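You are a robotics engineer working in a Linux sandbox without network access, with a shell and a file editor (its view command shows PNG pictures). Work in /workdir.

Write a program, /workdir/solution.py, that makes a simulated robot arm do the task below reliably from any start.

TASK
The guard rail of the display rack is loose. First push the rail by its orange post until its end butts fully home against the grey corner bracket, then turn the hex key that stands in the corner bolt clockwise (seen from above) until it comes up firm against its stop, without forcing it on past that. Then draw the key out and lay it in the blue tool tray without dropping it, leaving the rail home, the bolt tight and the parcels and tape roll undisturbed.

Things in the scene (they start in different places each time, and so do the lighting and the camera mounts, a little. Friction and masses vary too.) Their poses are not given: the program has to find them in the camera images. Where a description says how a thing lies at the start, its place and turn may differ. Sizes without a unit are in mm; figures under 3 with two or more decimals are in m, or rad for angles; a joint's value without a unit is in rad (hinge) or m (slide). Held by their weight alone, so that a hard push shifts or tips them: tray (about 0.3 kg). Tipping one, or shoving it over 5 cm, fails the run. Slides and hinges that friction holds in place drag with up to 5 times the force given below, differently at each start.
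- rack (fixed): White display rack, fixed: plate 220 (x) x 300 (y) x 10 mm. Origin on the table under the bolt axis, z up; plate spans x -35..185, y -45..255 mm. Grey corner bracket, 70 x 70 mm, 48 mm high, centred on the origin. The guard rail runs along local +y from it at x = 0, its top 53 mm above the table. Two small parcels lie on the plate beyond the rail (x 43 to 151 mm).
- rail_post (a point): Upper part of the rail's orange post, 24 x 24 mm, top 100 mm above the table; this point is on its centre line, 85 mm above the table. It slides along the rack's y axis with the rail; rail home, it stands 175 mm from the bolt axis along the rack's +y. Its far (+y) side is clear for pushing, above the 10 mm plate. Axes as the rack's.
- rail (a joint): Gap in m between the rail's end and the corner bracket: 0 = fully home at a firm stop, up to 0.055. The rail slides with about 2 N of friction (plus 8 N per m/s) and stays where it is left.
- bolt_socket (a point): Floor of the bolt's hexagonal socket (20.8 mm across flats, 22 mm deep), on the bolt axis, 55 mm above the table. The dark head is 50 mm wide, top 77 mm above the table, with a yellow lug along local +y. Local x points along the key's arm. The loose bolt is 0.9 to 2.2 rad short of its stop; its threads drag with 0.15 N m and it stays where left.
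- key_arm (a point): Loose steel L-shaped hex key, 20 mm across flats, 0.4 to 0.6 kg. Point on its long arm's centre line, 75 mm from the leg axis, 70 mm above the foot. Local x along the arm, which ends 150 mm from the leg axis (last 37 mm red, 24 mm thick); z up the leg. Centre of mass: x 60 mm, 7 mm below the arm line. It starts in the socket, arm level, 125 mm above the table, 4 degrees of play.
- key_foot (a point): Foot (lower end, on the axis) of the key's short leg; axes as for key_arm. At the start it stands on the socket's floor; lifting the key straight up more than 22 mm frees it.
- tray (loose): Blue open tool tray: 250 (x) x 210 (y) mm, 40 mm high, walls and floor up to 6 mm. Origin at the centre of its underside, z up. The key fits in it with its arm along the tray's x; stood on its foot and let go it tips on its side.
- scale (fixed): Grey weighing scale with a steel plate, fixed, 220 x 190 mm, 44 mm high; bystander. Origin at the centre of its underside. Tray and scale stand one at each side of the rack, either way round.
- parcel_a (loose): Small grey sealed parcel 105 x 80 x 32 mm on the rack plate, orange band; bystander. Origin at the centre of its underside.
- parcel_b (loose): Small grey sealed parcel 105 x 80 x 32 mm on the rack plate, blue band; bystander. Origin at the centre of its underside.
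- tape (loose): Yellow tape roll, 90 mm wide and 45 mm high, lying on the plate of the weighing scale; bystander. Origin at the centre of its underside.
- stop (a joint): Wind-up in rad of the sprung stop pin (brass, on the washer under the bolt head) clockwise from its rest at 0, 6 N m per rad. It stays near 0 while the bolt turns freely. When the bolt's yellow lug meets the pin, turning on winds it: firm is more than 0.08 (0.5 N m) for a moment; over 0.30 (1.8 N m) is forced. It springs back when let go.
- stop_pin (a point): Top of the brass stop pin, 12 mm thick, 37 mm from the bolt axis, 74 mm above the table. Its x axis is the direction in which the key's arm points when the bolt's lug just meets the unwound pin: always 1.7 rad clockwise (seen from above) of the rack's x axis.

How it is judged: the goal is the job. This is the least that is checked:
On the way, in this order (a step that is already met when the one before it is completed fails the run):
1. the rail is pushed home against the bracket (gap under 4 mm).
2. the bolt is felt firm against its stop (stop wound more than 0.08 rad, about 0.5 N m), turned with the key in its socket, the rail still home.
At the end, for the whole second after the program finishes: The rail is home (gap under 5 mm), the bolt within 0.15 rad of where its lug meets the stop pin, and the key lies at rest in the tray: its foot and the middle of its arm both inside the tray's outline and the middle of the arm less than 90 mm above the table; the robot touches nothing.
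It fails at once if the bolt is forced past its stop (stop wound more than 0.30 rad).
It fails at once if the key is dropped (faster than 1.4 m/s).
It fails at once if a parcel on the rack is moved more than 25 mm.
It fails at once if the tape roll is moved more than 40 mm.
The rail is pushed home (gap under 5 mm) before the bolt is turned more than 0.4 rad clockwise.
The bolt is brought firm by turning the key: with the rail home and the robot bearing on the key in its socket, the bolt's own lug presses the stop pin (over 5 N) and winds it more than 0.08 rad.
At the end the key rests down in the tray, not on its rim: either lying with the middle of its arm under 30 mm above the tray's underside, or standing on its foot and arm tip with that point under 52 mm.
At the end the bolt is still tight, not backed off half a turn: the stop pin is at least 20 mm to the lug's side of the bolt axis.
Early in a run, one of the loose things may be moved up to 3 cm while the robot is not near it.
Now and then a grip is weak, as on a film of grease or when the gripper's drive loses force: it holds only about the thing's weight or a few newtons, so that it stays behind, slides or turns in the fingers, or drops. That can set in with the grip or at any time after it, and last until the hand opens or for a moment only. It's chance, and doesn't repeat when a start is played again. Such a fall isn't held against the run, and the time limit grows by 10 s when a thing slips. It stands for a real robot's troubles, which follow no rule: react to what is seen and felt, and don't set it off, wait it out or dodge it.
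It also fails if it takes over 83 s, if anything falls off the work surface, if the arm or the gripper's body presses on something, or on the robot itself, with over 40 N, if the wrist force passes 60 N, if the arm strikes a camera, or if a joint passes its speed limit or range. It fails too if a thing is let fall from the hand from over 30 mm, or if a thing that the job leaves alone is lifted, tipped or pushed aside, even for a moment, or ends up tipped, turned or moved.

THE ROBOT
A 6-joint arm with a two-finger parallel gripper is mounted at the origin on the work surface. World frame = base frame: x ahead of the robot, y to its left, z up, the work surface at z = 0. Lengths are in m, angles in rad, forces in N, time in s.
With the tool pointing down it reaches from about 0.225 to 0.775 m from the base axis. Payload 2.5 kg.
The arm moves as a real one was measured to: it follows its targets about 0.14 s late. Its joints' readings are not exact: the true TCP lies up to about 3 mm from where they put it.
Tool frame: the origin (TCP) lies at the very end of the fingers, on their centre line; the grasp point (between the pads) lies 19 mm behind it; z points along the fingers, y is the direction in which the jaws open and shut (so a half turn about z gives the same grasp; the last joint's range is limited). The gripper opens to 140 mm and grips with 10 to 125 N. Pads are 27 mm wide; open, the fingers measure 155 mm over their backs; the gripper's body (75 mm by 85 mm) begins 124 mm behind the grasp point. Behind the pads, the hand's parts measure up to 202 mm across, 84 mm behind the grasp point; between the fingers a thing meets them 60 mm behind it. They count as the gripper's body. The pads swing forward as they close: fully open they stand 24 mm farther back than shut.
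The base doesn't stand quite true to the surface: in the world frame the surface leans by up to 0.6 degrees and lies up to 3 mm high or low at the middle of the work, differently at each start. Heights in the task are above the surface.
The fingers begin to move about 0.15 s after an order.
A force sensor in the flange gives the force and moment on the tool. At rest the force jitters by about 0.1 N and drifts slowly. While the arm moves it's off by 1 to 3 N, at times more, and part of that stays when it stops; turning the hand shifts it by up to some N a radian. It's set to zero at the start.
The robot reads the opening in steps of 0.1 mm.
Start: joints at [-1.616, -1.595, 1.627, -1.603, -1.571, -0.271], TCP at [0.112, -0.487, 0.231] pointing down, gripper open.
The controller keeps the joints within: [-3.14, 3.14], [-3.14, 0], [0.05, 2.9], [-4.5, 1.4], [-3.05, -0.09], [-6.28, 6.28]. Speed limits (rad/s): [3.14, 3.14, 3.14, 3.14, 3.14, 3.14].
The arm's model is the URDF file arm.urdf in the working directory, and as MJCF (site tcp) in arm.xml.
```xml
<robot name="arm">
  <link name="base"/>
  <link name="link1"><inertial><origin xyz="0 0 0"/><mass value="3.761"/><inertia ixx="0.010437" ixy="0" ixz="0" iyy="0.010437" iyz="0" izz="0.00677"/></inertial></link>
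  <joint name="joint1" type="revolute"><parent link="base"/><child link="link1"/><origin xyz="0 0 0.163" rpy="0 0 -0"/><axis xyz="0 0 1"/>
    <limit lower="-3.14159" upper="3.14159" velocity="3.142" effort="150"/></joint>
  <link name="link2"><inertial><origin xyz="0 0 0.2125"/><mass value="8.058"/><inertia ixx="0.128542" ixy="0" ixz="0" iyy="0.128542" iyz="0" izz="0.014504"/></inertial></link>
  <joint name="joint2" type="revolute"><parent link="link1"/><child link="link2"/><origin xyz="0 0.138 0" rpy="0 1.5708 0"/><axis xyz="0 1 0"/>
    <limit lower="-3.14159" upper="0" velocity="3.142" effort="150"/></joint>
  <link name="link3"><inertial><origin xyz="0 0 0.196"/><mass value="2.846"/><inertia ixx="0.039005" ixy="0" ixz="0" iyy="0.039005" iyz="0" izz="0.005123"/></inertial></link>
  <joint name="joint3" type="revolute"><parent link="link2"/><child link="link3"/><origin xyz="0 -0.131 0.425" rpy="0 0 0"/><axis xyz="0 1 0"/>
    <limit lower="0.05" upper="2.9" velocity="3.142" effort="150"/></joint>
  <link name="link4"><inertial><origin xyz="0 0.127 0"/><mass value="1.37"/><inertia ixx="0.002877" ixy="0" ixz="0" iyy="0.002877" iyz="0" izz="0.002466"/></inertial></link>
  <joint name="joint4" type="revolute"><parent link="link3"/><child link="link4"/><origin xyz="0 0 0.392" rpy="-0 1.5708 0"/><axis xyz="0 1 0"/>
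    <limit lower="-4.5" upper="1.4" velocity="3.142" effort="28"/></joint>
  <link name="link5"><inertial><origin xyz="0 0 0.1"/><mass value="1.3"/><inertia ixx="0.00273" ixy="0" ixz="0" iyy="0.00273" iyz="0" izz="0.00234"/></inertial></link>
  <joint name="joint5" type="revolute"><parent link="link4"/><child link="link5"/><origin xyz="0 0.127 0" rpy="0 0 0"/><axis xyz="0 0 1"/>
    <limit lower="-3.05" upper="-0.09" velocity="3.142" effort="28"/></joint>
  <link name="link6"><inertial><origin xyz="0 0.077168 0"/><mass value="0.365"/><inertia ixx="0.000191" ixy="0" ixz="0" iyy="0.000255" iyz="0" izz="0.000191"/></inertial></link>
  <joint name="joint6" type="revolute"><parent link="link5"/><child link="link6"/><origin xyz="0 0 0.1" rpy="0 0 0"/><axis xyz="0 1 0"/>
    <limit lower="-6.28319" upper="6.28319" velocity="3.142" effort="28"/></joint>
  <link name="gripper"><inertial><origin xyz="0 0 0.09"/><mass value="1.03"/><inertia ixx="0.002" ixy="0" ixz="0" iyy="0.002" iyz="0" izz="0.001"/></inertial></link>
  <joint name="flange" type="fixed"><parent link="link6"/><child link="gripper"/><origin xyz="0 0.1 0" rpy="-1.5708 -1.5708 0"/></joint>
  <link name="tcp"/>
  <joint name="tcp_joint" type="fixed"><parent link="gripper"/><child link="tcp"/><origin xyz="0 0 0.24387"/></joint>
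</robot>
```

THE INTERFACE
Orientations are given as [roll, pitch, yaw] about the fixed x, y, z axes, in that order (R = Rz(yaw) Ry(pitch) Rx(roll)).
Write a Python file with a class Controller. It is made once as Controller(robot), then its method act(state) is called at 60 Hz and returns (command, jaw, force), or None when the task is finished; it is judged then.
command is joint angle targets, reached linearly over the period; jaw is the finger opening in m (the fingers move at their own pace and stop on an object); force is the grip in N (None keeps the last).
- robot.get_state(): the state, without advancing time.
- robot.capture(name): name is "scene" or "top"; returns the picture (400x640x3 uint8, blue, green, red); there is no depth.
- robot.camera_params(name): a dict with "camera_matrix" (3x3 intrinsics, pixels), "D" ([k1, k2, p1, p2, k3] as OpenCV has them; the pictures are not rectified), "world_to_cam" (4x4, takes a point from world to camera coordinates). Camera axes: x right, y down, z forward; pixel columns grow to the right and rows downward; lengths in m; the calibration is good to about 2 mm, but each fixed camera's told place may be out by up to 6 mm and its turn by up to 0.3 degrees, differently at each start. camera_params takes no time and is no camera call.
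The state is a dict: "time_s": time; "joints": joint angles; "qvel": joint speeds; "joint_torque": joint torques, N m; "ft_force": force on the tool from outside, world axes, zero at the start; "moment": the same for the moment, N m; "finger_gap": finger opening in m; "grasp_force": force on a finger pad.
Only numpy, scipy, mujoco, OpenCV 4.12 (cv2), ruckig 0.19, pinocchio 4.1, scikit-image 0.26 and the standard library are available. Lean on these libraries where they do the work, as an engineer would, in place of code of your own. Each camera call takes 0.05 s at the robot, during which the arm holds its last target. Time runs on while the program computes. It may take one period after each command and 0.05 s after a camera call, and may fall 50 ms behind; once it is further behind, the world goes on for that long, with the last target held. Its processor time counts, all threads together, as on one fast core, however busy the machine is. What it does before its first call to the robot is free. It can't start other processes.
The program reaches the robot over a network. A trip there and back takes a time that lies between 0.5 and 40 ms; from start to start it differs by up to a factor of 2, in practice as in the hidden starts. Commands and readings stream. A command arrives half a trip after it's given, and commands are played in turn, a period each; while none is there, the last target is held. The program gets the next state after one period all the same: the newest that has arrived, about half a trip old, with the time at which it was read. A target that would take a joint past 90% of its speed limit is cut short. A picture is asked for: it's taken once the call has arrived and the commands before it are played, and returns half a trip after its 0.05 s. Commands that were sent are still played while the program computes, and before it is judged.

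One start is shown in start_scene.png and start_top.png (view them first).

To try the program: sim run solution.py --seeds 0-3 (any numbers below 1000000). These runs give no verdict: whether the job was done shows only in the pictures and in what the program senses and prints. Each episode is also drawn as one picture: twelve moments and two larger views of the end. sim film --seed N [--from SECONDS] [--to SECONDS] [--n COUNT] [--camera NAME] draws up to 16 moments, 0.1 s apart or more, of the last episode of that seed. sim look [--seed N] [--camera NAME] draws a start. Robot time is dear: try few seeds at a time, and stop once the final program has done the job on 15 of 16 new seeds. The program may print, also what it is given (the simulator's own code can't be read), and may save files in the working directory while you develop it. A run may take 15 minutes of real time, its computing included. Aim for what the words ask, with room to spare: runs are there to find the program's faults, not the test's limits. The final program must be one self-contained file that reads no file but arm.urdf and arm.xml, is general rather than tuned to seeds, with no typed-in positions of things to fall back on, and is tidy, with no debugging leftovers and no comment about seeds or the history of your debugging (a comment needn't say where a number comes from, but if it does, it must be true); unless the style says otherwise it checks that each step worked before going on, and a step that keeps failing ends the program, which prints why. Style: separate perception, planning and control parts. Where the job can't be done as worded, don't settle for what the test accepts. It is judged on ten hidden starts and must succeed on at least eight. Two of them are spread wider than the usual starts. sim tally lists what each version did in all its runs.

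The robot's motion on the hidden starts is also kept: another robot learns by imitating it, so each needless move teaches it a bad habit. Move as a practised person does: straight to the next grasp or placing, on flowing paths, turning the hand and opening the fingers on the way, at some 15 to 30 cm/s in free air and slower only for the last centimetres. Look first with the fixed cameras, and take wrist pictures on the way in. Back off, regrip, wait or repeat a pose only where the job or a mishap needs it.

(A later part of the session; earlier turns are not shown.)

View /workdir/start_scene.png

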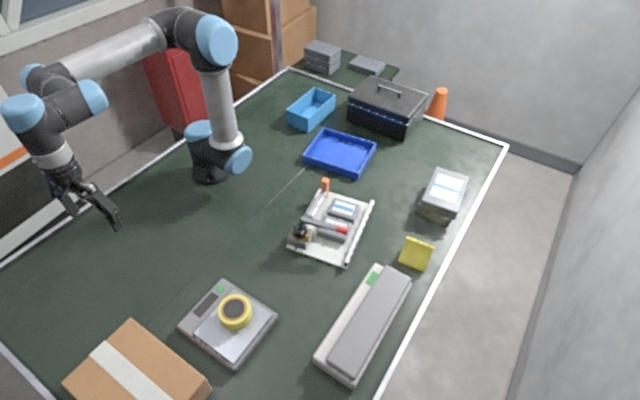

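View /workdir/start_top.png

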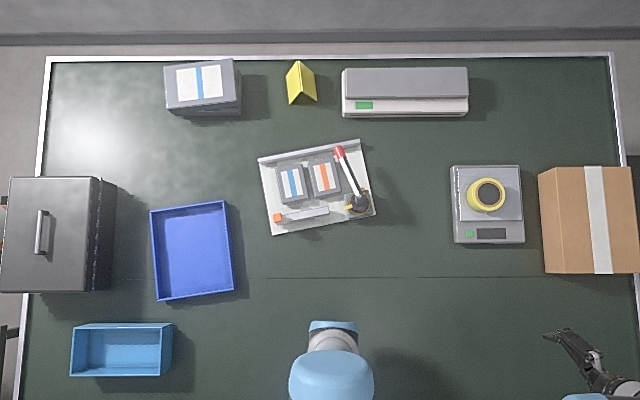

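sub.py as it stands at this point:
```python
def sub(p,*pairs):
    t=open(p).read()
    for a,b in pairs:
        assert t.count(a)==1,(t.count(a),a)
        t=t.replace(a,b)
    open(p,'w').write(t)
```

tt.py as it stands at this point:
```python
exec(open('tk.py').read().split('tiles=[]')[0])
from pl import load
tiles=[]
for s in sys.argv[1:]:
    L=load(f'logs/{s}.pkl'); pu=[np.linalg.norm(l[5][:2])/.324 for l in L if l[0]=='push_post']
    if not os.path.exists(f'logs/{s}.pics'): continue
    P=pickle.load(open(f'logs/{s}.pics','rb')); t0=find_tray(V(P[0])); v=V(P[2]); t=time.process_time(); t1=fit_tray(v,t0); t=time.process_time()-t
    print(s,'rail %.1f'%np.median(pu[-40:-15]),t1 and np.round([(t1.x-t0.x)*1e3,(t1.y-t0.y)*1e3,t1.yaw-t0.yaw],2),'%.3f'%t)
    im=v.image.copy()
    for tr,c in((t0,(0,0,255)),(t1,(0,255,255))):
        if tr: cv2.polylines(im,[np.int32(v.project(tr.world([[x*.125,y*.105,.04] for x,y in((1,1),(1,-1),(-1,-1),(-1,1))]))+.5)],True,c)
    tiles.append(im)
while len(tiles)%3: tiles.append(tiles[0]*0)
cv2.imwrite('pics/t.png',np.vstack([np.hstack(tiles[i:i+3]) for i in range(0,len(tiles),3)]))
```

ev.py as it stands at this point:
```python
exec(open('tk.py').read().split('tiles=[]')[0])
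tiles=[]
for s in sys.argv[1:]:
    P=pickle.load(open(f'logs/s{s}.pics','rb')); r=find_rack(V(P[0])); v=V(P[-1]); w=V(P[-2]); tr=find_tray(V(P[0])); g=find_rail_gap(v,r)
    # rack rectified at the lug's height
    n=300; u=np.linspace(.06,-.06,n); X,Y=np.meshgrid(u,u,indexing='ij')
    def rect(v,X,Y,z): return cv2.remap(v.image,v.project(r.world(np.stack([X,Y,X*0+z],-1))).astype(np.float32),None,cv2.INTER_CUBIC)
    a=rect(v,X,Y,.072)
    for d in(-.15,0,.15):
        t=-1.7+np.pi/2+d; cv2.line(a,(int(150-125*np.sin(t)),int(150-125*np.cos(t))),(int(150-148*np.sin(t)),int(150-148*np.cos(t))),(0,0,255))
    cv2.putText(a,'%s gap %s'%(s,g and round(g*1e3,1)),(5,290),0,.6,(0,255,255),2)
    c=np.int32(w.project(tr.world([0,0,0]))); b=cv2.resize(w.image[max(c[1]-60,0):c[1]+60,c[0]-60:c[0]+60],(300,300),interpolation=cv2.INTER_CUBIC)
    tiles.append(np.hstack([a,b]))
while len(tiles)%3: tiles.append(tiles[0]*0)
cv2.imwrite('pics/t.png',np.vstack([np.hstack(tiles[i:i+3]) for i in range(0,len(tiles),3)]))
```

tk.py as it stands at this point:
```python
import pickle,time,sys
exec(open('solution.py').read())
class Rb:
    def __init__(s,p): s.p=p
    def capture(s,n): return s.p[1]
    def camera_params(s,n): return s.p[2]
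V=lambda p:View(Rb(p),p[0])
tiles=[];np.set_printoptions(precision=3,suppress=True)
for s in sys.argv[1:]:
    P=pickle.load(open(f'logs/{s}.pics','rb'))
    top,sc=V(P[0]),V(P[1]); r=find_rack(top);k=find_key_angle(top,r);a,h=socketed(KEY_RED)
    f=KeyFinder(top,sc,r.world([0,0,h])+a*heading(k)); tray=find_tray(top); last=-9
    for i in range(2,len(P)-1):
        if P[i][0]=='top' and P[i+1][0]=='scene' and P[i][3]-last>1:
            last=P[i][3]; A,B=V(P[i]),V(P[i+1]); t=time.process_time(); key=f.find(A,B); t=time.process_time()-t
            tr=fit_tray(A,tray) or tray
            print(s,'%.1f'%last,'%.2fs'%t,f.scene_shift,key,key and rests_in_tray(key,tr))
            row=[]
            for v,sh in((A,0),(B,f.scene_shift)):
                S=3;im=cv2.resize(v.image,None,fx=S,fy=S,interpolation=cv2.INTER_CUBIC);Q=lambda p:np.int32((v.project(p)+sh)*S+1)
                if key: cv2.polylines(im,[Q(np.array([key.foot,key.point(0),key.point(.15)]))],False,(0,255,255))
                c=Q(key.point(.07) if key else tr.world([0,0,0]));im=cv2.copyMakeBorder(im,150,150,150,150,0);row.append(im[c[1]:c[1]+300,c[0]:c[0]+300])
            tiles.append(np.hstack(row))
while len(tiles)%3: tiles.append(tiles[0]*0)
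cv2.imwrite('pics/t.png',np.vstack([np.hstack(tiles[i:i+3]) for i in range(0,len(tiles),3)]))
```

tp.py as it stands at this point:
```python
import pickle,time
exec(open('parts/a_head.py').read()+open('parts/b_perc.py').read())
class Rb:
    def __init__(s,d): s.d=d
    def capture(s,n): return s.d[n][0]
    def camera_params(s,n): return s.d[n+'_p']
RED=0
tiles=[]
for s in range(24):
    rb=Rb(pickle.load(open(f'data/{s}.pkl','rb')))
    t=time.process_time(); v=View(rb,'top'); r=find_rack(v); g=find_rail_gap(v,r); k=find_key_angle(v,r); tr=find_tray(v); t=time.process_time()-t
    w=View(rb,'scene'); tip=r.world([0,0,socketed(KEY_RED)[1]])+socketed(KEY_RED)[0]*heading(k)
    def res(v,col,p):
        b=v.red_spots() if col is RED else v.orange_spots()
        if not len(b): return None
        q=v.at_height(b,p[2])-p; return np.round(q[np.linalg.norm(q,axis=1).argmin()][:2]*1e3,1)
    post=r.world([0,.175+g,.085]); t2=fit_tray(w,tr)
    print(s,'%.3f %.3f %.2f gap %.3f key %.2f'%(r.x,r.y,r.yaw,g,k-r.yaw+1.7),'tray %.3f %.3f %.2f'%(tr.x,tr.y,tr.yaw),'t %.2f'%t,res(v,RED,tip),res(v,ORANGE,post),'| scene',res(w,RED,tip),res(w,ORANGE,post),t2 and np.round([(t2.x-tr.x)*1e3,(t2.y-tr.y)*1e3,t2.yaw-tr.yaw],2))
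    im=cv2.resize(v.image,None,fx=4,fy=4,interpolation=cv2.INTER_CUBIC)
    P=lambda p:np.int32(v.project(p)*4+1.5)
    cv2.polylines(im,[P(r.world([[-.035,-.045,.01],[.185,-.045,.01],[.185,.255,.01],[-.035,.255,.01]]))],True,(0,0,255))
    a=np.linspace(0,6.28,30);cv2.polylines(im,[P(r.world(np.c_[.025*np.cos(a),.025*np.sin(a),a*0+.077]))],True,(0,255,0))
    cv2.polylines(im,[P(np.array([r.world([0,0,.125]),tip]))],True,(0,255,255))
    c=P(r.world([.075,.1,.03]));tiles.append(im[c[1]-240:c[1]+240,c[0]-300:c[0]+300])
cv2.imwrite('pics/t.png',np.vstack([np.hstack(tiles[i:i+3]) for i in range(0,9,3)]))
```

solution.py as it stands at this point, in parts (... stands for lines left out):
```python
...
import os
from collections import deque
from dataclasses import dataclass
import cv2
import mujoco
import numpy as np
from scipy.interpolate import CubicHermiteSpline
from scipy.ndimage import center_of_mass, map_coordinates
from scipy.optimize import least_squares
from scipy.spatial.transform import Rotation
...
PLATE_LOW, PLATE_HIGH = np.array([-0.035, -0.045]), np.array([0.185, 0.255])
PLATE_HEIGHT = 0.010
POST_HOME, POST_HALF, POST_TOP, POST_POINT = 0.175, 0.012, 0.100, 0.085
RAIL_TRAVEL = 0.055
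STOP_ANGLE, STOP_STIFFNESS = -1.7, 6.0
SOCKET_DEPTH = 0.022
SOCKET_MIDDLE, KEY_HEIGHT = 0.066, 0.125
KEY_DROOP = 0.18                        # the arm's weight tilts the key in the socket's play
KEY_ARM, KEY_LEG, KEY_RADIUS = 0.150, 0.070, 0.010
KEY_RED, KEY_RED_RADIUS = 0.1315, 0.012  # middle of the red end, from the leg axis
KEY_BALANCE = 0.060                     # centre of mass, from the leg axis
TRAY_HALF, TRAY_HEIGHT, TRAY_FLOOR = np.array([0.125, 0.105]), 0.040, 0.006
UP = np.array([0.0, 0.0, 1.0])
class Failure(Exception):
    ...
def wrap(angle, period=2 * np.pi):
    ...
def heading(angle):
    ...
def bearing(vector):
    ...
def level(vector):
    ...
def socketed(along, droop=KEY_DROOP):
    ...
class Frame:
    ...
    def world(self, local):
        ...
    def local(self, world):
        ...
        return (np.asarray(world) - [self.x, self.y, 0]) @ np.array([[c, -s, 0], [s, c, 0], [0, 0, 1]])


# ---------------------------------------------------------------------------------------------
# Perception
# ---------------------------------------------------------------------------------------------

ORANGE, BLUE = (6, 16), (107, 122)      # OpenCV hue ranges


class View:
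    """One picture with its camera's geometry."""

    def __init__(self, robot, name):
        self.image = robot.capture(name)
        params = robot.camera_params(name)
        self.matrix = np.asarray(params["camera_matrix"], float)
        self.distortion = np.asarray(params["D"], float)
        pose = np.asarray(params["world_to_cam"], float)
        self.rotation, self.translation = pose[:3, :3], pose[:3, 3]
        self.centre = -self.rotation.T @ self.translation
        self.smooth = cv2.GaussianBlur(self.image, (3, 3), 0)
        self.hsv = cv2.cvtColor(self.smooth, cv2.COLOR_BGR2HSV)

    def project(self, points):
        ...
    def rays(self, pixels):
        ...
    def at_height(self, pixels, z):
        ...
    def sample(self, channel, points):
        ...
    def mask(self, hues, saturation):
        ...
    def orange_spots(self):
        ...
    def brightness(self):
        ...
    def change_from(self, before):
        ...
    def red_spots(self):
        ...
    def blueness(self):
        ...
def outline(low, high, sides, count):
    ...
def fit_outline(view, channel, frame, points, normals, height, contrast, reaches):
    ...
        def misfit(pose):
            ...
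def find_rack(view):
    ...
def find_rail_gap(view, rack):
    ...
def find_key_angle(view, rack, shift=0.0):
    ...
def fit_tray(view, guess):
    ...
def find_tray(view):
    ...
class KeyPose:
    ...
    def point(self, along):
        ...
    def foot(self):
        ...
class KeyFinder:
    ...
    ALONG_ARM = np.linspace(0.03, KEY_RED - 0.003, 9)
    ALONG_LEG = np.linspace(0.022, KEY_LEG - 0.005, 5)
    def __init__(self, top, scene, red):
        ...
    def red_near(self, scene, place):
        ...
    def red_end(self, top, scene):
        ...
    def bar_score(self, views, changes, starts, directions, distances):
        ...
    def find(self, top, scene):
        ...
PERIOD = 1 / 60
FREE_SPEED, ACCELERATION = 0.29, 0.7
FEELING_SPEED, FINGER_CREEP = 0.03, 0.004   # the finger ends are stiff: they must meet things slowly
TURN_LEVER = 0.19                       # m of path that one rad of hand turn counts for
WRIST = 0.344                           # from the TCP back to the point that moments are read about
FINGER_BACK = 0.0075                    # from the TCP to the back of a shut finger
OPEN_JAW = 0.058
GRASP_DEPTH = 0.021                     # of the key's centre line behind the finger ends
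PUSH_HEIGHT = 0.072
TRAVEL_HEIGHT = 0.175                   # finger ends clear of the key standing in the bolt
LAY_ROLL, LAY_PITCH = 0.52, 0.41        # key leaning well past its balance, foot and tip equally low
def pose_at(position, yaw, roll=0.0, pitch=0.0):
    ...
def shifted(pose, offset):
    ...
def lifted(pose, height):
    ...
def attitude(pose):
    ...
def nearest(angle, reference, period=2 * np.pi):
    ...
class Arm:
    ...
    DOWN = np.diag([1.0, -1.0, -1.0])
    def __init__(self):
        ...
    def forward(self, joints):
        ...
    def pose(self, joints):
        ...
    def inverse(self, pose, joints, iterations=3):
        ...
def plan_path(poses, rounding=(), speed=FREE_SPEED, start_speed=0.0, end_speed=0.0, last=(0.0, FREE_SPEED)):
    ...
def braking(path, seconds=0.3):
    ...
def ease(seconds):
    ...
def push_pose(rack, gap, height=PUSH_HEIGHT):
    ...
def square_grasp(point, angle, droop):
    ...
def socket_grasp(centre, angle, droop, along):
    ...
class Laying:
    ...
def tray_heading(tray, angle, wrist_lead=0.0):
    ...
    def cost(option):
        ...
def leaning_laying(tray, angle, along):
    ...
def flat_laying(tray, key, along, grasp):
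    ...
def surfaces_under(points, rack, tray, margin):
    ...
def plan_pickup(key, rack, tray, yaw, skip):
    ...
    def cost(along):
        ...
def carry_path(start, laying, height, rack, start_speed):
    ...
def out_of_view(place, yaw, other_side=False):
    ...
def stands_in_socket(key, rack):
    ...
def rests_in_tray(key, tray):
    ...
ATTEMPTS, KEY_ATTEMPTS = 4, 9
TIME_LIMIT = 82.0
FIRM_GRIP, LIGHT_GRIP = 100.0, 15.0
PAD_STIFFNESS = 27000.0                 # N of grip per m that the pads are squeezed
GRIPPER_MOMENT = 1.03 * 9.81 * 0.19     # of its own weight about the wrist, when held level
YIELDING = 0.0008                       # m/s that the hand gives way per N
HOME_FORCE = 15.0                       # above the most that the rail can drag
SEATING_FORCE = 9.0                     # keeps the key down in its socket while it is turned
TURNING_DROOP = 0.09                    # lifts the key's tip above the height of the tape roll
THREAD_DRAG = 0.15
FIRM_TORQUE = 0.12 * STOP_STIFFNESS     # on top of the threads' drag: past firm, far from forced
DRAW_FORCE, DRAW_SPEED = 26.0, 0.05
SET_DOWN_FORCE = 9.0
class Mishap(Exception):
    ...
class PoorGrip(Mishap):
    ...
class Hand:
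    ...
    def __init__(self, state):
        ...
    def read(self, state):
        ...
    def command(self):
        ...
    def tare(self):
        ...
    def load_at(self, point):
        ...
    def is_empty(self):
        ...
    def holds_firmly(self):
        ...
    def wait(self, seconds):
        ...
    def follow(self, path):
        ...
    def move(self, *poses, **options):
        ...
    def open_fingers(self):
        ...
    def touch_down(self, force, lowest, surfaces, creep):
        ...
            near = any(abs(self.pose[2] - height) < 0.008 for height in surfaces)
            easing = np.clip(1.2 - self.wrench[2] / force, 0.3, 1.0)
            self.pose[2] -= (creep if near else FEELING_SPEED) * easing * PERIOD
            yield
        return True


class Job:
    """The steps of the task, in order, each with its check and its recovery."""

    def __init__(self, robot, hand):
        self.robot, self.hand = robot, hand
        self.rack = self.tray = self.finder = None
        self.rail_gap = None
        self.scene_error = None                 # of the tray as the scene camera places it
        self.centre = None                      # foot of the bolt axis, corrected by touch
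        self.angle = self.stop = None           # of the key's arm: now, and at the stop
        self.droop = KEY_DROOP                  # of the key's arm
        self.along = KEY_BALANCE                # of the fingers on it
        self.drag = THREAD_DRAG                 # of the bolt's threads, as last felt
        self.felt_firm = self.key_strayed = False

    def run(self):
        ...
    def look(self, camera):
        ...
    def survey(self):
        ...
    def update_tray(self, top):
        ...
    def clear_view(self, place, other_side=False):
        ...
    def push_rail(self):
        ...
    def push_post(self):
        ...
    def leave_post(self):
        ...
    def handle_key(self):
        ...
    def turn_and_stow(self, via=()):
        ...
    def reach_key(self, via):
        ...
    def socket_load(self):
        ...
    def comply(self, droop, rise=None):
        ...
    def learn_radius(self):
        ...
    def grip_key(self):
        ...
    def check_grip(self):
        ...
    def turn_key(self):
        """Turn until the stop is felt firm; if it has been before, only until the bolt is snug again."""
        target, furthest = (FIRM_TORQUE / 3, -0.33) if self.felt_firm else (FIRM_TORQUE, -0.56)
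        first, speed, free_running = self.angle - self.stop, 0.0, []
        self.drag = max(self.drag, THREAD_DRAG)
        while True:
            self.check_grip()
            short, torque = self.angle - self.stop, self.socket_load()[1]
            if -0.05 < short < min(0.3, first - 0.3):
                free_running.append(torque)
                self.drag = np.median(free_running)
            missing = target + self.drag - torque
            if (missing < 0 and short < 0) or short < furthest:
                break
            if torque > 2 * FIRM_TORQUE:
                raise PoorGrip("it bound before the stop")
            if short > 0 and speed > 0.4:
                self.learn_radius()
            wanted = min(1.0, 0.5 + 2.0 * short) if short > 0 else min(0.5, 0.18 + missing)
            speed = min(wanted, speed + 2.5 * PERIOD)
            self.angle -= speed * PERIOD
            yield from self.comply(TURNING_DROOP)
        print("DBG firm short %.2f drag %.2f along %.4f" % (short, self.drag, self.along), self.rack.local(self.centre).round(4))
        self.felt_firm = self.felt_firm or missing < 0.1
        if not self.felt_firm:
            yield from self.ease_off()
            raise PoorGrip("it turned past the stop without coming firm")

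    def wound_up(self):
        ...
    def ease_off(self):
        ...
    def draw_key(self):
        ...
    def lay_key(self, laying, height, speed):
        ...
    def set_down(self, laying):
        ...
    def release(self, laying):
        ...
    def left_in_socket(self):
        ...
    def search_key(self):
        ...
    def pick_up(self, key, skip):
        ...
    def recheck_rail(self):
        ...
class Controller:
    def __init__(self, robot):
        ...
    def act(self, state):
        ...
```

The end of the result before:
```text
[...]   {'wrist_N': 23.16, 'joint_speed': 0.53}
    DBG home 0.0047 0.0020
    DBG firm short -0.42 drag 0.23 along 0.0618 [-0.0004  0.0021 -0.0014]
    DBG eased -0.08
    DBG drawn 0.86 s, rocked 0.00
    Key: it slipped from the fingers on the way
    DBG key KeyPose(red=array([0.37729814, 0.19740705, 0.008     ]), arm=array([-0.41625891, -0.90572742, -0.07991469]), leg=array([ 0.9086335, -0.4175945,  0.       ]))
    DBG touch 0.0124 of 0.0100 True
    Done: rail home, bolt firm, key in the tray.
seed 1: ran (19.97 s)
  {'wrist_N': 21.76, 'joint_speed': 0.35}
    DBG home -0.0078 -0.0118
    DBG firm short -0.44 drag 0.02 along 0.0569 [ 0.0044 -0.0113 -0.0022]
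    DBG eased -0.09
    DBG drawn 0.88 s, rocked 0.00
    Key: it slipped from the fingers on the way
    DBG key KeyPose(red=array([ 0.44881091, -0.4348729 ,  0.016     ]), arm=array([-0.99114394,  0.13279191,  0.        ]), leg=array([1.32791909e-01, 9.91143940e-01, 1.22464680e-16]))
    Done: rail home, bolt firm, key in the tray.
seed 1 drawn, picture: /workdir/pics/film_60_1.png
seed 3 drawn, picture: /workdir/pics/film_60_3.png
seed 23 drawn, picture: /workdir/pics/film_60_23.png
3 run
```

```bash
cd /workdir; python pl.py logs/s23.pkl pics/p1.png 0 15; cat > wu.py <<'E'
exec(open('tk.py').read().split('tiles=[]')[0])
rows=[]
for s in sys.argv[1:]:
    P=pickle.load(open(f'logs/s{s}.pics','rb')); r=find_rack(V(P[0])); T=[p for p in P[2:] if p[0]=='top']; row=[];an=[]
    u=np.linspace(.06,-.06,400); X,Y=np.meshgrid(u,u,indexing='ij')
    for p in T[:3]:
        v=V(p); a=cv2.remap(v.image,v.project(r.world(np.stack([X,Y,X*0+.072],-1))).astype(np.float32),None,cv2.INTER_CUBIC)
        f=a.astype(float); R=np.hypot(X,Y); th=np.arctan2(Y,X); w=np.clip(f[...,2]-f[...,0]-25,0,60)*(R>.036)*(R<.046)*(abs(th+.3)<.7)
        an.append(round((w*th).sum()/w.sum(),3)); row.append(a)
    print(s,'brass angle: peak, eased, key out',an); rows.append(np.hstack(row))
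cv2.imwrite('pics/t.png',np.vstack(rows))
E
python wu.py 23 3 1
```

View /workdir/pics/p1.png

View /workdir/pics/t.png

```text
23 brass angle: peak, eased, key out [np.float64(-0.395), np.float64(-0.284), np.float64(-0.272)]
3 brass angle: peak, eased, key out [np.float64(-0.394), np.float64(-0.28), np.float64(-0.272)]
1 brass angle: peak, eased, key out [np.float64(-0.438), np.float64(-0.317), np.float64(-0.321)]
```

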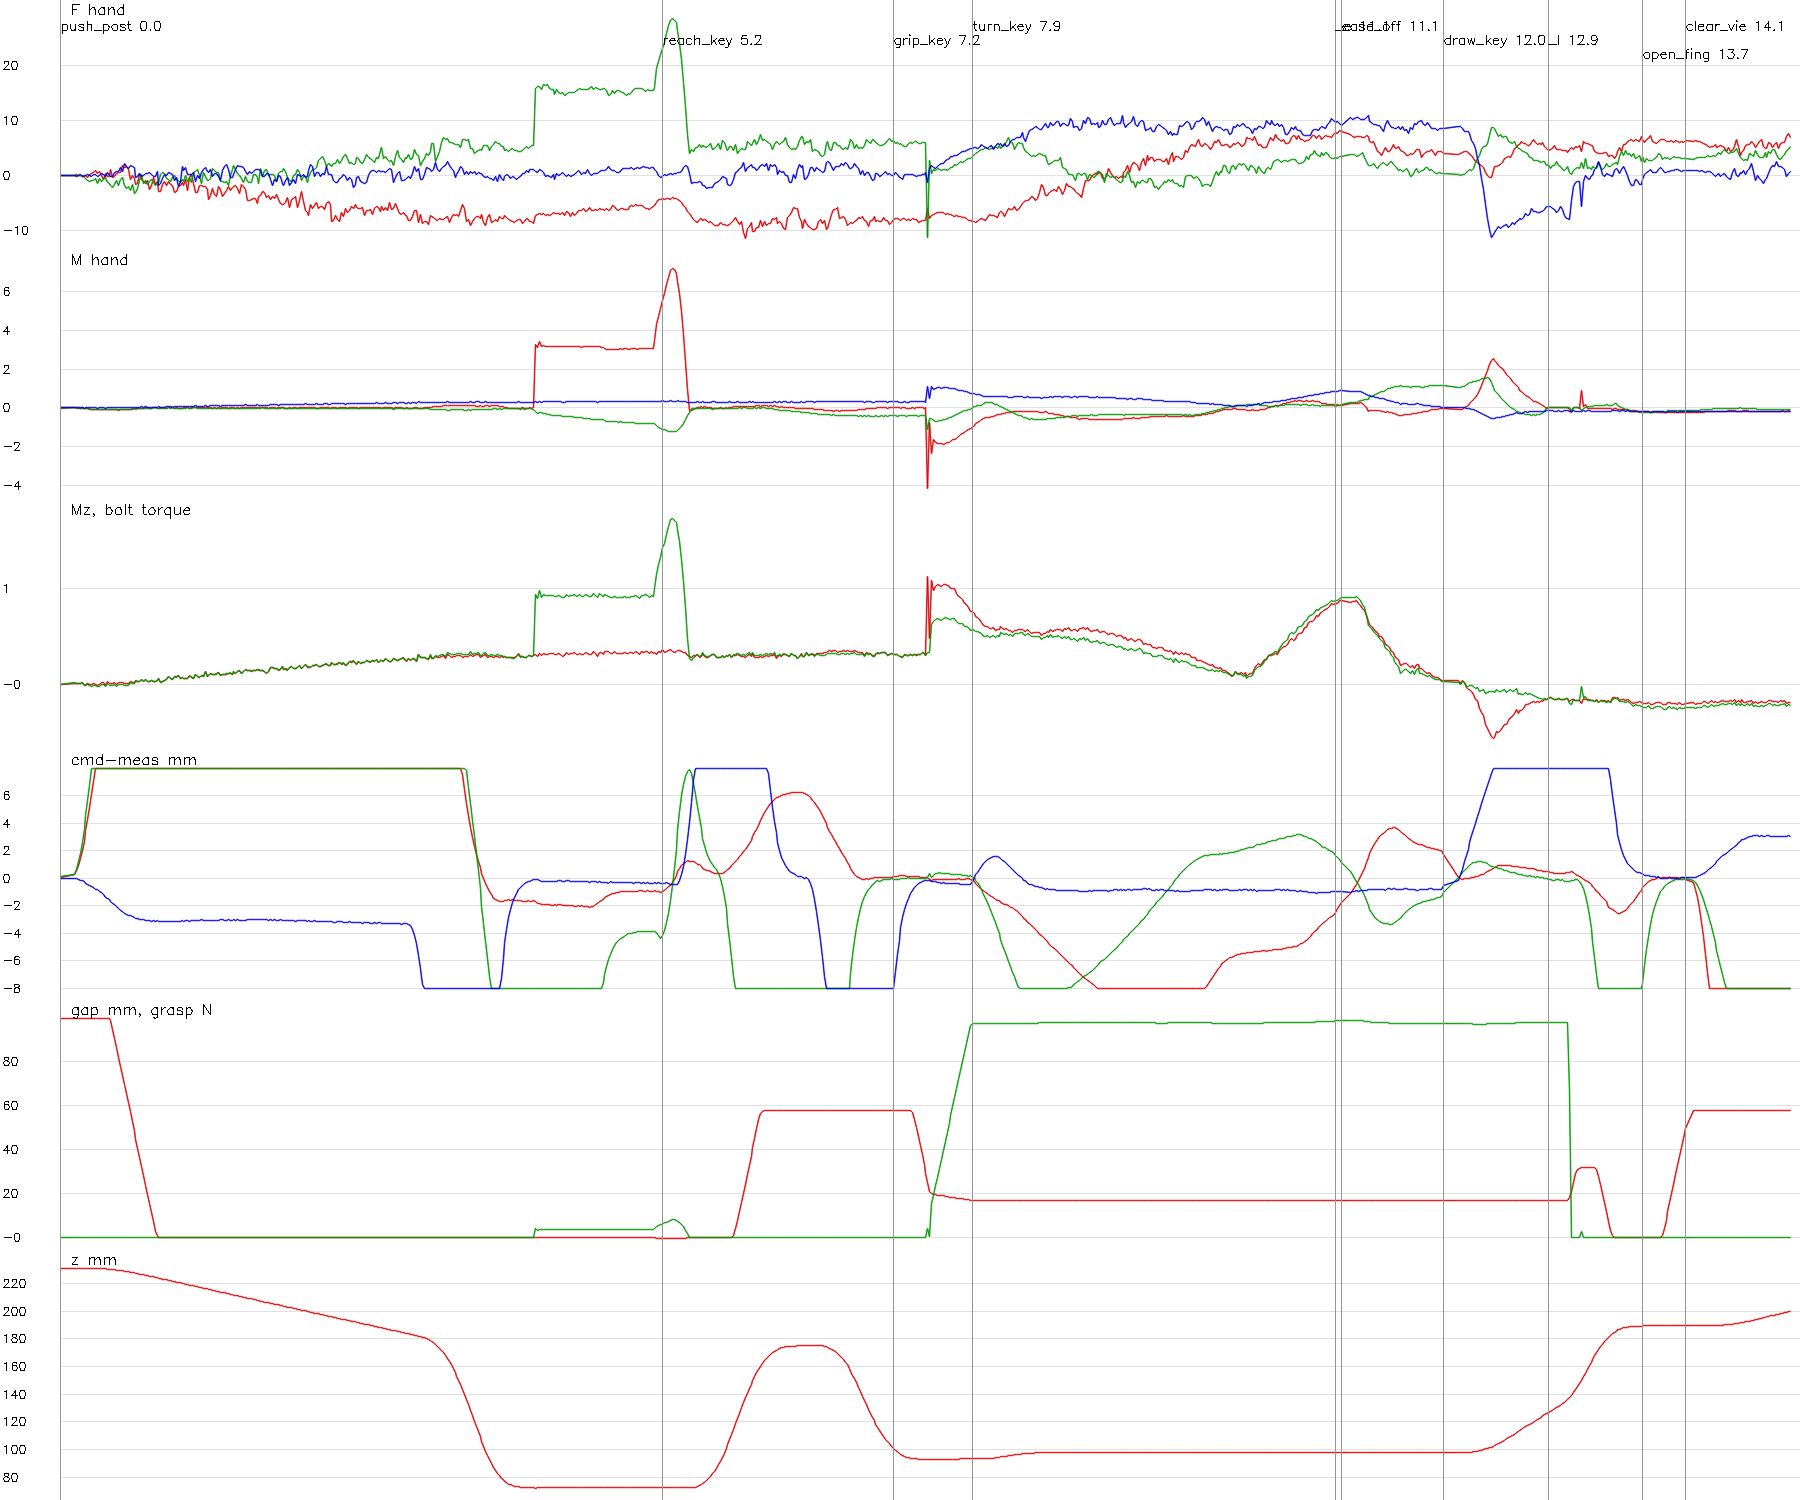

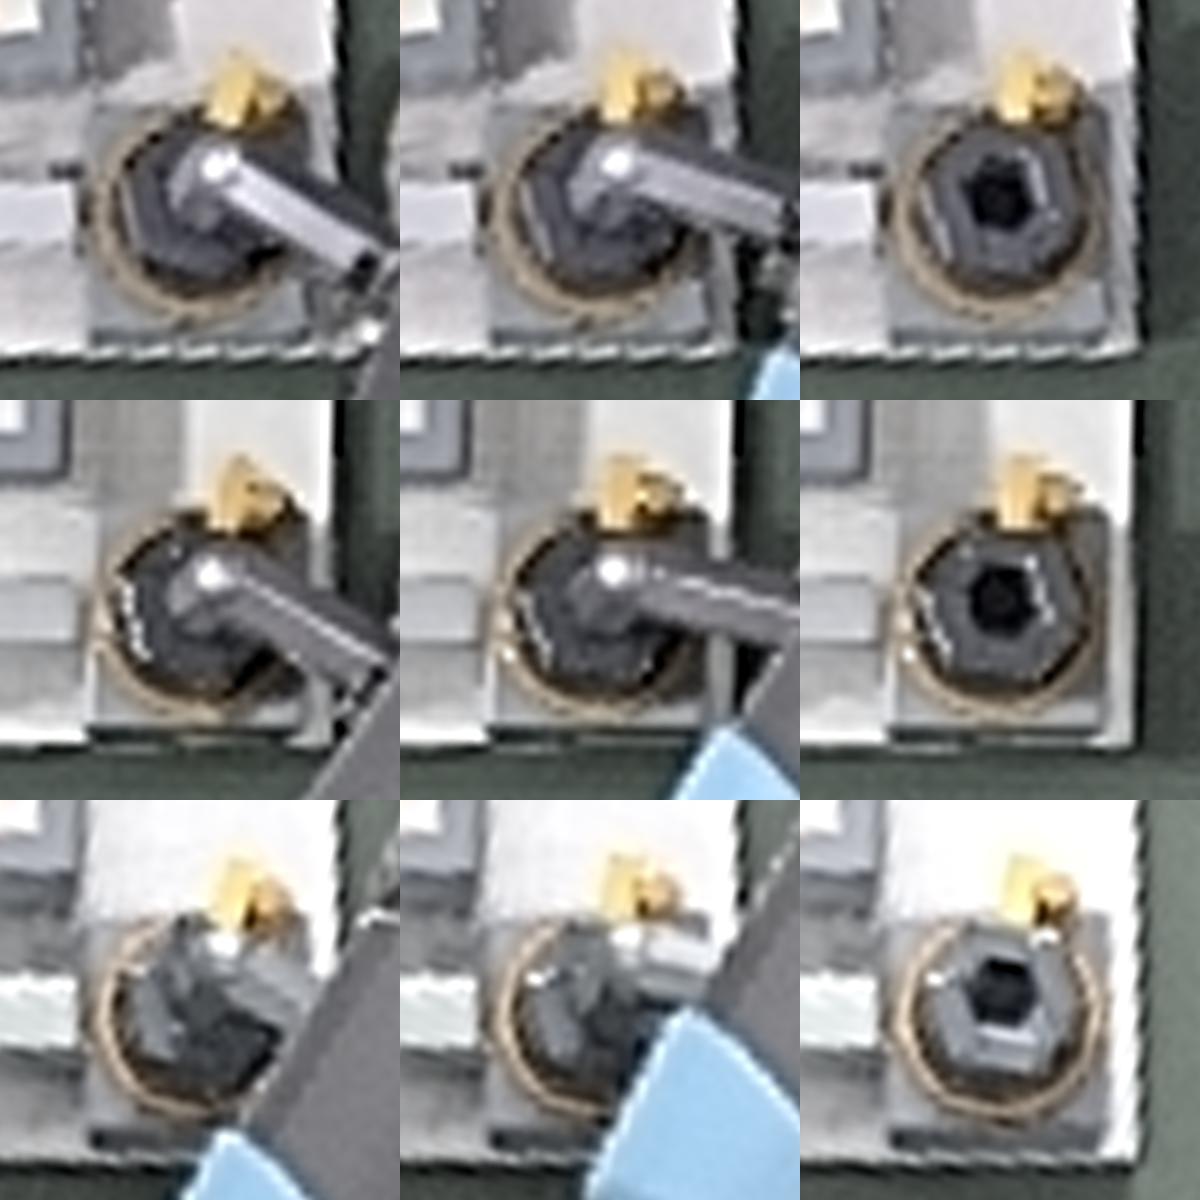

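```bash
cd /workdir; python - <<'E'
from sub import sub
sub('parts/d_ctrl.py',
('''        first, speed, free_running = self.angle - self.stop, 0.0, []
        self.drag = max(self.drag, THREAD_DRAG)
''','''        first, speed = self.angle - self.stop, 0.0
        free_running, drift = [], 0.0
        if not self.felt_drag:
            self.drag = THREAD_DRAG
'''),
('''            if -0.05 < short < min(0.3, first - 0.3):
                free_running.append(torque)
                self.drag = np.median(free_running)
            missing = target + self.drag - torque
''','''            if -0.05 < short < min(0.6, first - 0.3):
                free_running.append((short, torque))
                self.drag, drift = drag_trend(free_running)
                self.felt_drag = True
            missing = target + self.drag + drift * max(-short, 0.0) - torque
'''),
("            if torque > 2 * FIRM_TORQUE:","            if short > 0 and torque > 2 * FIRM_TORQUE:"),
("self.felt_firm = self.key_strayed = False","self.felt_drag = self.felt_firm = self.key_strayed = False"),
('along %.4f" % (short, self.drag, self.along)','drift %.2f along %.4f" % (short, self.drag, drift, self.along)'),
('''class Job:''','''def drag_trend(samples):
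    """From (angle short of the stop, torque) samples: the torque read at the stop and its drift per rad turned."""
    short, torque = np.array(samples).T
    drift = np.clip(-np.polyfit(short, torque, 1)[0], -0.15, 0.35) if np.ptp(short) > 0.3 else 0.0
    return np.median((torque + drift * short)[-20:]), drift


class Job:'''))
sub('parts/b_perc.py',
("cv2.GaussianBlur(self.image, (3, 3), 0)","balanced(cv2.GaussianBlur(self.image, (3, 3), 0))"),
('''class View:''','''def balanced(image):
    """Even out exposure and colour cast, by making the picture's lightest tenth a light grey."""
    pixels = image[::3, ::3].reshape(-1, 3)
    lightness = pixels.min(axis=1)
    white = np.median(pixels[lightness >= np.percentile(lightness, 90)], axis=0)
    return cv2.transform(image, np.diag(np.clip(200 / (white + 1), 0.9, 3.0)))


class View:'''),
("ORANGE, BLUE = (6, 16), (107, 122)","ORANGE, BLUE = (6, 20), (107, 122)"))
E
cat parts/[abcd]_*.py > solution.py; python stress.py | head -5;  python tp.py | cut -c1-170; python tk.py old2 old3 old4 s10 s11 s14 s15 s23 s3 | grep -v None | cut -c1-130;python tt.py s2 s6 s7 s8 s9 s17 s19 s21 s22 s14 s12
```

```text
dark [] [0.26 0.22 0.   0.82 0.   4.53 0.96]
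bright [(6, [True, False, True, True]), (12, [True, False, True, True]), (13, [True, False, True, True]), (22, [True, False, True, True])] [0.73 0.48 0.   5.16 0.07 6.73 6.45]
warm [] [0.45 0.28 0.   1.31 0.   4.7  3.04]
cold [] [0.56 0.33 0.   1.   0.01 6.54 4.82]
haze [] [0.57 0.23 0.   1.66 0.   3.06 3.2 ]
0 0.573 -0.114 -0.22 gap 0.048 key 1.60 tray 0.408 -0.319 0.03 t 0.27 [ 5.6 -1.8] [-1.8  0.4] | scene [-10.6   6.6] [-9.1  1.7] [-17.98   3.49   0.  ]
1 0.600 0.024 0.20 gap 0.032 key 1.61 tray 0.446 -0.403 0.14 t 0.26 [2.3 0.2] [-2.7 -0.5] | scene [  7.5 -10.3] [ 8.5 -8.7] [ 1.30e+01 -5.54e+00 -1.00e-02]
2 0.484 -0.207 -0.18 gap 0.041 key 1.26 tray 0.504 0.366 -0.06 t 0.28 [ 3.5 -2.6] [-0.1  0. ] | scene [-8.5  3.4] [-6.5  1.1] [-1.245e+01  1.437e+01  1.000e-02]
3 0.519 -0.060 0.04 gap 0.027 key 1.85 tray 0.418 0.440 0.12 t 0.26 [2.8 0.5] [-0.6 -0. ] | scene [-2.9 -1.4] [ 0.6 -2.9] None
4 0.582 -0.094 -0.19 gap 0.043 key 2.04 tray 0.514 0.431 -0.00 t 0.32 [3.5 0.5] [-1.1  0.2] | scene [-1.1  5.2] [-1.4  2.6] None
5 0.577 -0.067 -0.10 gap 0.025 key 0.96 tray 0.421 -0.295 0.05 t 0.25 [ 1.7 -1.9] [-0.7  0.1] | scene [-5.2 -2.5] [-1.9 -1.8] [-4.03 -1.38  0.01]
6 0.456 -0.023 -0.05 gap 0.057 key 1.80 tray 0.481 0.423 0.08 t 0.30 [3.6 0.2] [ 2.8 -0.1] | scene [0.6 2. ] [ 5.5 -2.1] None
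7 0.533 -0.037 -0.12 gap 0.034 key 1.94 tray 0.423 -0.406 -0.14 t 0.28 [3.1 0.3] [-0.5  0.1] | scene [-3.2  4.8] [-0.  -1.5] [-4.79  5.48  0.  ]
8 0.520 -0.053 0.12 gap 0.050 key 1.04 tray 0.428 0.359 -0.15 t 0.31 [ 3.2 -1.9] [0.3 0. ] | scene [ 5.3 -0.6] [ 12.6 -16.4] None
9 0.588 -0.112 0.12 gap 0.046 key 0.95 tray 0.398 -0.329 0.12 t 0.25 [ 4. -3.] [0.2 0. ] | scene [-13.8   3.1] [-8.3 -0.7] [-8.64  7.04 -0.  ]
10 0.587 -0.121 -0.16 gap 0.040 key 1.45 tray 0.356 -0.377 -0.01 t 0.26 [ 3.8 -1.7] [-0.4  0.1] | scene [ 2.3 10.6] [3.8 5.2] [1.69 8.08 0.02]
11 0.495 -0.103 -0.20 gap 0.029 key 2.15 tray 0.512 0.383 -0.05 t 0.36 [1.8 0.5] [ 0.2 -0. ] | scene [ 1.  -7.8] [ 2.7 -9.9] [ 2.06 -0.71 -0.03]
12 0.503 -0.130 -0.14 gap 0.035 key 2.06 tray 0.566 0.326 -0.14 t 0.27 [2.9 0.6] [-0.7  0.1] | scene [ 1.1 -2.6] [  8.7 -10.7] [ 0.27 -6.01  0.  ]
13 0.587 -0.060 -0.11 gap 0.027 key 2.08 tray 0.451 0.438 0.07 t 0.26 [4.5 1.2] [ 0.6 -0.1] | scene [-7.  -0.5] [-4.2 -6.8] [3.18 3.94 0.  ]
14 0.578 -0.102 0.16 gap 0.044 key 1.50 tray 0.387 0.289 0.04 t 0.29 [ 4.6 -0.2] [0.3 0. ] | scene [-4.   6.8] [ 3.6 -6. ] [-9.49  8.41  0.02]
15 0.571 -0.063 -0.21 gap 0.041 key 1.49 tray 0.360 -0.329 0.08 t 0.25 [ 4.7 -2.1] [ 0.1 -0. ] | scene [-1.1  1.6] [ 3.7 -6.9] [ 8.89 -3.06  0.  ]
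16 0.455 -0.058 -0.07 gap 0.044 key 0.97 tray 0.494 0.365 -0.11 t 0.35 [ 2.5 -2.6] [ 1.  -0.1] | scene [ 2.1 10.7] [12.2  1.9] [ 2.140e+00  1.602e+01 -1.000e-02]
17 0.574 -0.119 -0.06 gap 0.031 key 1.86 tray 0.341 -0.401 0.13 t 0.31 [3.  0.3] [ 0.5 -0. ] | scene [ 7.4 -5.8] [ 12.8 -17.5] [ 8.89 -5.67  0.  ]
18 0.439 -0.146 -0.18 gap 0.053 key 1.51 tray 0.399 -0.397 0.12 t 0.26 [ 2.  -0.8] [ 0.3 -0.1] | scene [-1.5  5.6] [10.7 -4.3] [3.41 1.6  0.  ]
19 0.464 -0.155 -0.19 gap 0.033 key 1.31 tray 0.351 0.429 0.09 t 0.28 [ 0.7 -0.4] [-0.4  0.1] | scene [-14.5  -2.5] [-8.9 -6. ] None
20 0.480 -0.028 0.01 gap 0.039 key 1.81 tray 0.438 -0.333 0.05 t 0.26 [3.4 0.4] [0.4 0. ] | scene [ 2.1 -1.1] [ 7.3 -6.2] [-1.61  4.73  0.02]
21 0.583 -0.079 -0.19 gap 0.044 key 2.15 tray 0.343 0.293 -0.08 t 0.33 [4.4 1.2] [-0.2  0. ] | scene [-5.6  1.1] [-6.1 -6.9] [-11.47   5.03  -0.  ]
22 0.436 -0.017 0.06 gap 0.038 key 0.97 tray 0.493 0.465 0.03 t 0.30 [ 2.1 -1.7] [0.4 0. ] | scene [-7.3  8. ] [1.5 1.4] None
23 0.571 -0.087 -0.18 gap 0.045 key 1.84 tray 0.511 -0.303 0.13 t 0.31 [ 4.1 -0.2] [-0.9  0.2] | scene [-5.5 10.9] [ 0.6 -2.5] [-10.84  15.74   0.  ]
old2 20.7 0.23s [-1.712 -2.295] KeyPose(red=array([0.464, 0.392, 0.02 ]), arm=array([-0.919,  0.067, -0.389]), leg=array([ 0.388, 
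old2 33.9 0.18s [-1.712 -2.295] KeyPose(red=array([0.476, 0.39 , 0.022]), arm=array([-0.92 ,  0.04 , -0.389]), leg=array([ 0.389, 
old2 46.1 0.16s [-1.712 -2.295] KeyPose(red=array([0.477, 0.391, 0.022]), arm=array([-0.92 ,  0.04 , -0.389]), leg=array([ 0.389, 
old2 59.1 0.17s [-1.712 -2.295] KeyPose(red=array([0.456, 0.376, 0.022]), arm=array([-0.949,  0.013, -0.315]), leg=array([ 0.311, 
old2 71.7 0.16s [-1.712 -2.295] KeyPose(red=array([0.456, 0.383, 0.022]), arm=array([-0.921,  0.012, -0.389]), leg=array([ 0.379, 
old3 21.1 0.16s [-1.021 -0.124] KeyPose(red=array([0.373, 0.43 , 0.018]), arm=array([-0.914, -0.11 , -0.389]), leg=array([ 0.387, 
old3 29.1 0.14s [-1.021 -0.124] KeyPose(red=array([0.373, 0.404, 0.014]), arm=array([-0.972,  0.221, -0.08 ]), leg=array([ 0.232, 
old3 42.1 0.14s [-1.021 -0.124] KeyPose(red=array([0.38 , 0.445, 0.014]), arm=array([-0.981, -0.178, -0.08 ]), leg=array([-0.16 , 
old4 21.7 0.15s [ 0.496 -1.352] KeyPose(red=array([0.456, 0.427, 0.03 ]), arm=array([-0.92 ,  0.04 , -0.389]), leg=array([ 0.373, 
old4 35.6 0.14s [ 0.496 -1.352] KeyPose(red=array([0.463, 0.418, 0.03 ]), arm=array([-0.921, -0.028, -0.389]), leg=array([ 0.388, 
old4 43.8 0.15s [ 0.496 -1.352] KeyPose(red=array([0.464, 0.419, 0.03 ]), arm=array([-0.921, -0.028, -0.389]), leg=array([ 0.388, 
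old4 57.2 0.15s [ 0.496 -1.352] KeyPose(red=array([0.463, 0.419, 0.03 ]), arm=array([-0.921, -0.028, -0.389]), leg=array([ 0.388, 
old4 69.8 0.14s [ 0.496 -1.352] KeyPose(red=array([0.465, 0.41 , 0.03 ]), arm=array([-0.921, -0.028, -0.389]), leg=array([ 0.388, 
s10 20.4 0.14s [ 2.46  -2.291] KeyPose(red=array([ 0.414, -0.049,  0.008]), arm=array([-0.808, -0.589,  0.   ]), leg=array([-0.578
s11 19.6 0.16s [-1.047  1.887] KeyPose(red=array([ 0.364, -0.164,  0.024]), arm=array([ 0.236, -0.89 , -0.389]), leg=array([-0.286
s14 20.8 0.14s [-0.025 -2.195] KeyPose(red=array([ 0.473, -0.055,  0.008]), arm=array([-0.358, -0.92 , -0.159]), leg=array([-0.839
s15 21.1 0.15s [-0.055 -0.543] KeyPose(red=array([ 0.353, -0.213,  0.044]), arm=array([-0.01 , -0.949,  0.315]), leg=array([ 1.   
s23 16.2 0.14s [ 0.393 -3.397] KeyPose(red=array([ 0.572, -0.384,  0.02 ]), arm=array([-0.306, -0.952,  0.   ]), leg=array([-0.952
s3 17.1 0.14s [-1.021 -0.124] KeyPose(red=array([0.377, 0.197, 0.008]), arm=array([-0.416, -0.906, -0.08 ]), leg=array([ 0.909, -0
s2 rail 5.5 [19.83  9.58  0.  ] 0.092
s6 rail 4.2 [20.5  -1.72 -0.03] 0.091
s7 rail 3.3 [-12.2   -7.99   0.  ] 0.068
s8 rail 9.2 [11.04  3.79 -0.  ] 0.070
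s9 rail 9.1 None 0.059
s17 rail 5.1 [ -0.11 -17.83   0.  ] 0.058
s19 rail 7.8 [15.68 12.49 -0.  ] 0.083
s21 rail 7.5 [ 15.95 -26.08  -0.  ] 0.069
s22 rail 8.2 [ 13.65 -12.63   0.02] 0.082
s14 rail 7.2 [ 1.768e+01 -5.490e+00  1.000e-02] 0.071
s12 rail 3.4 [-12.89   8.84   0.  ] 0.071
```

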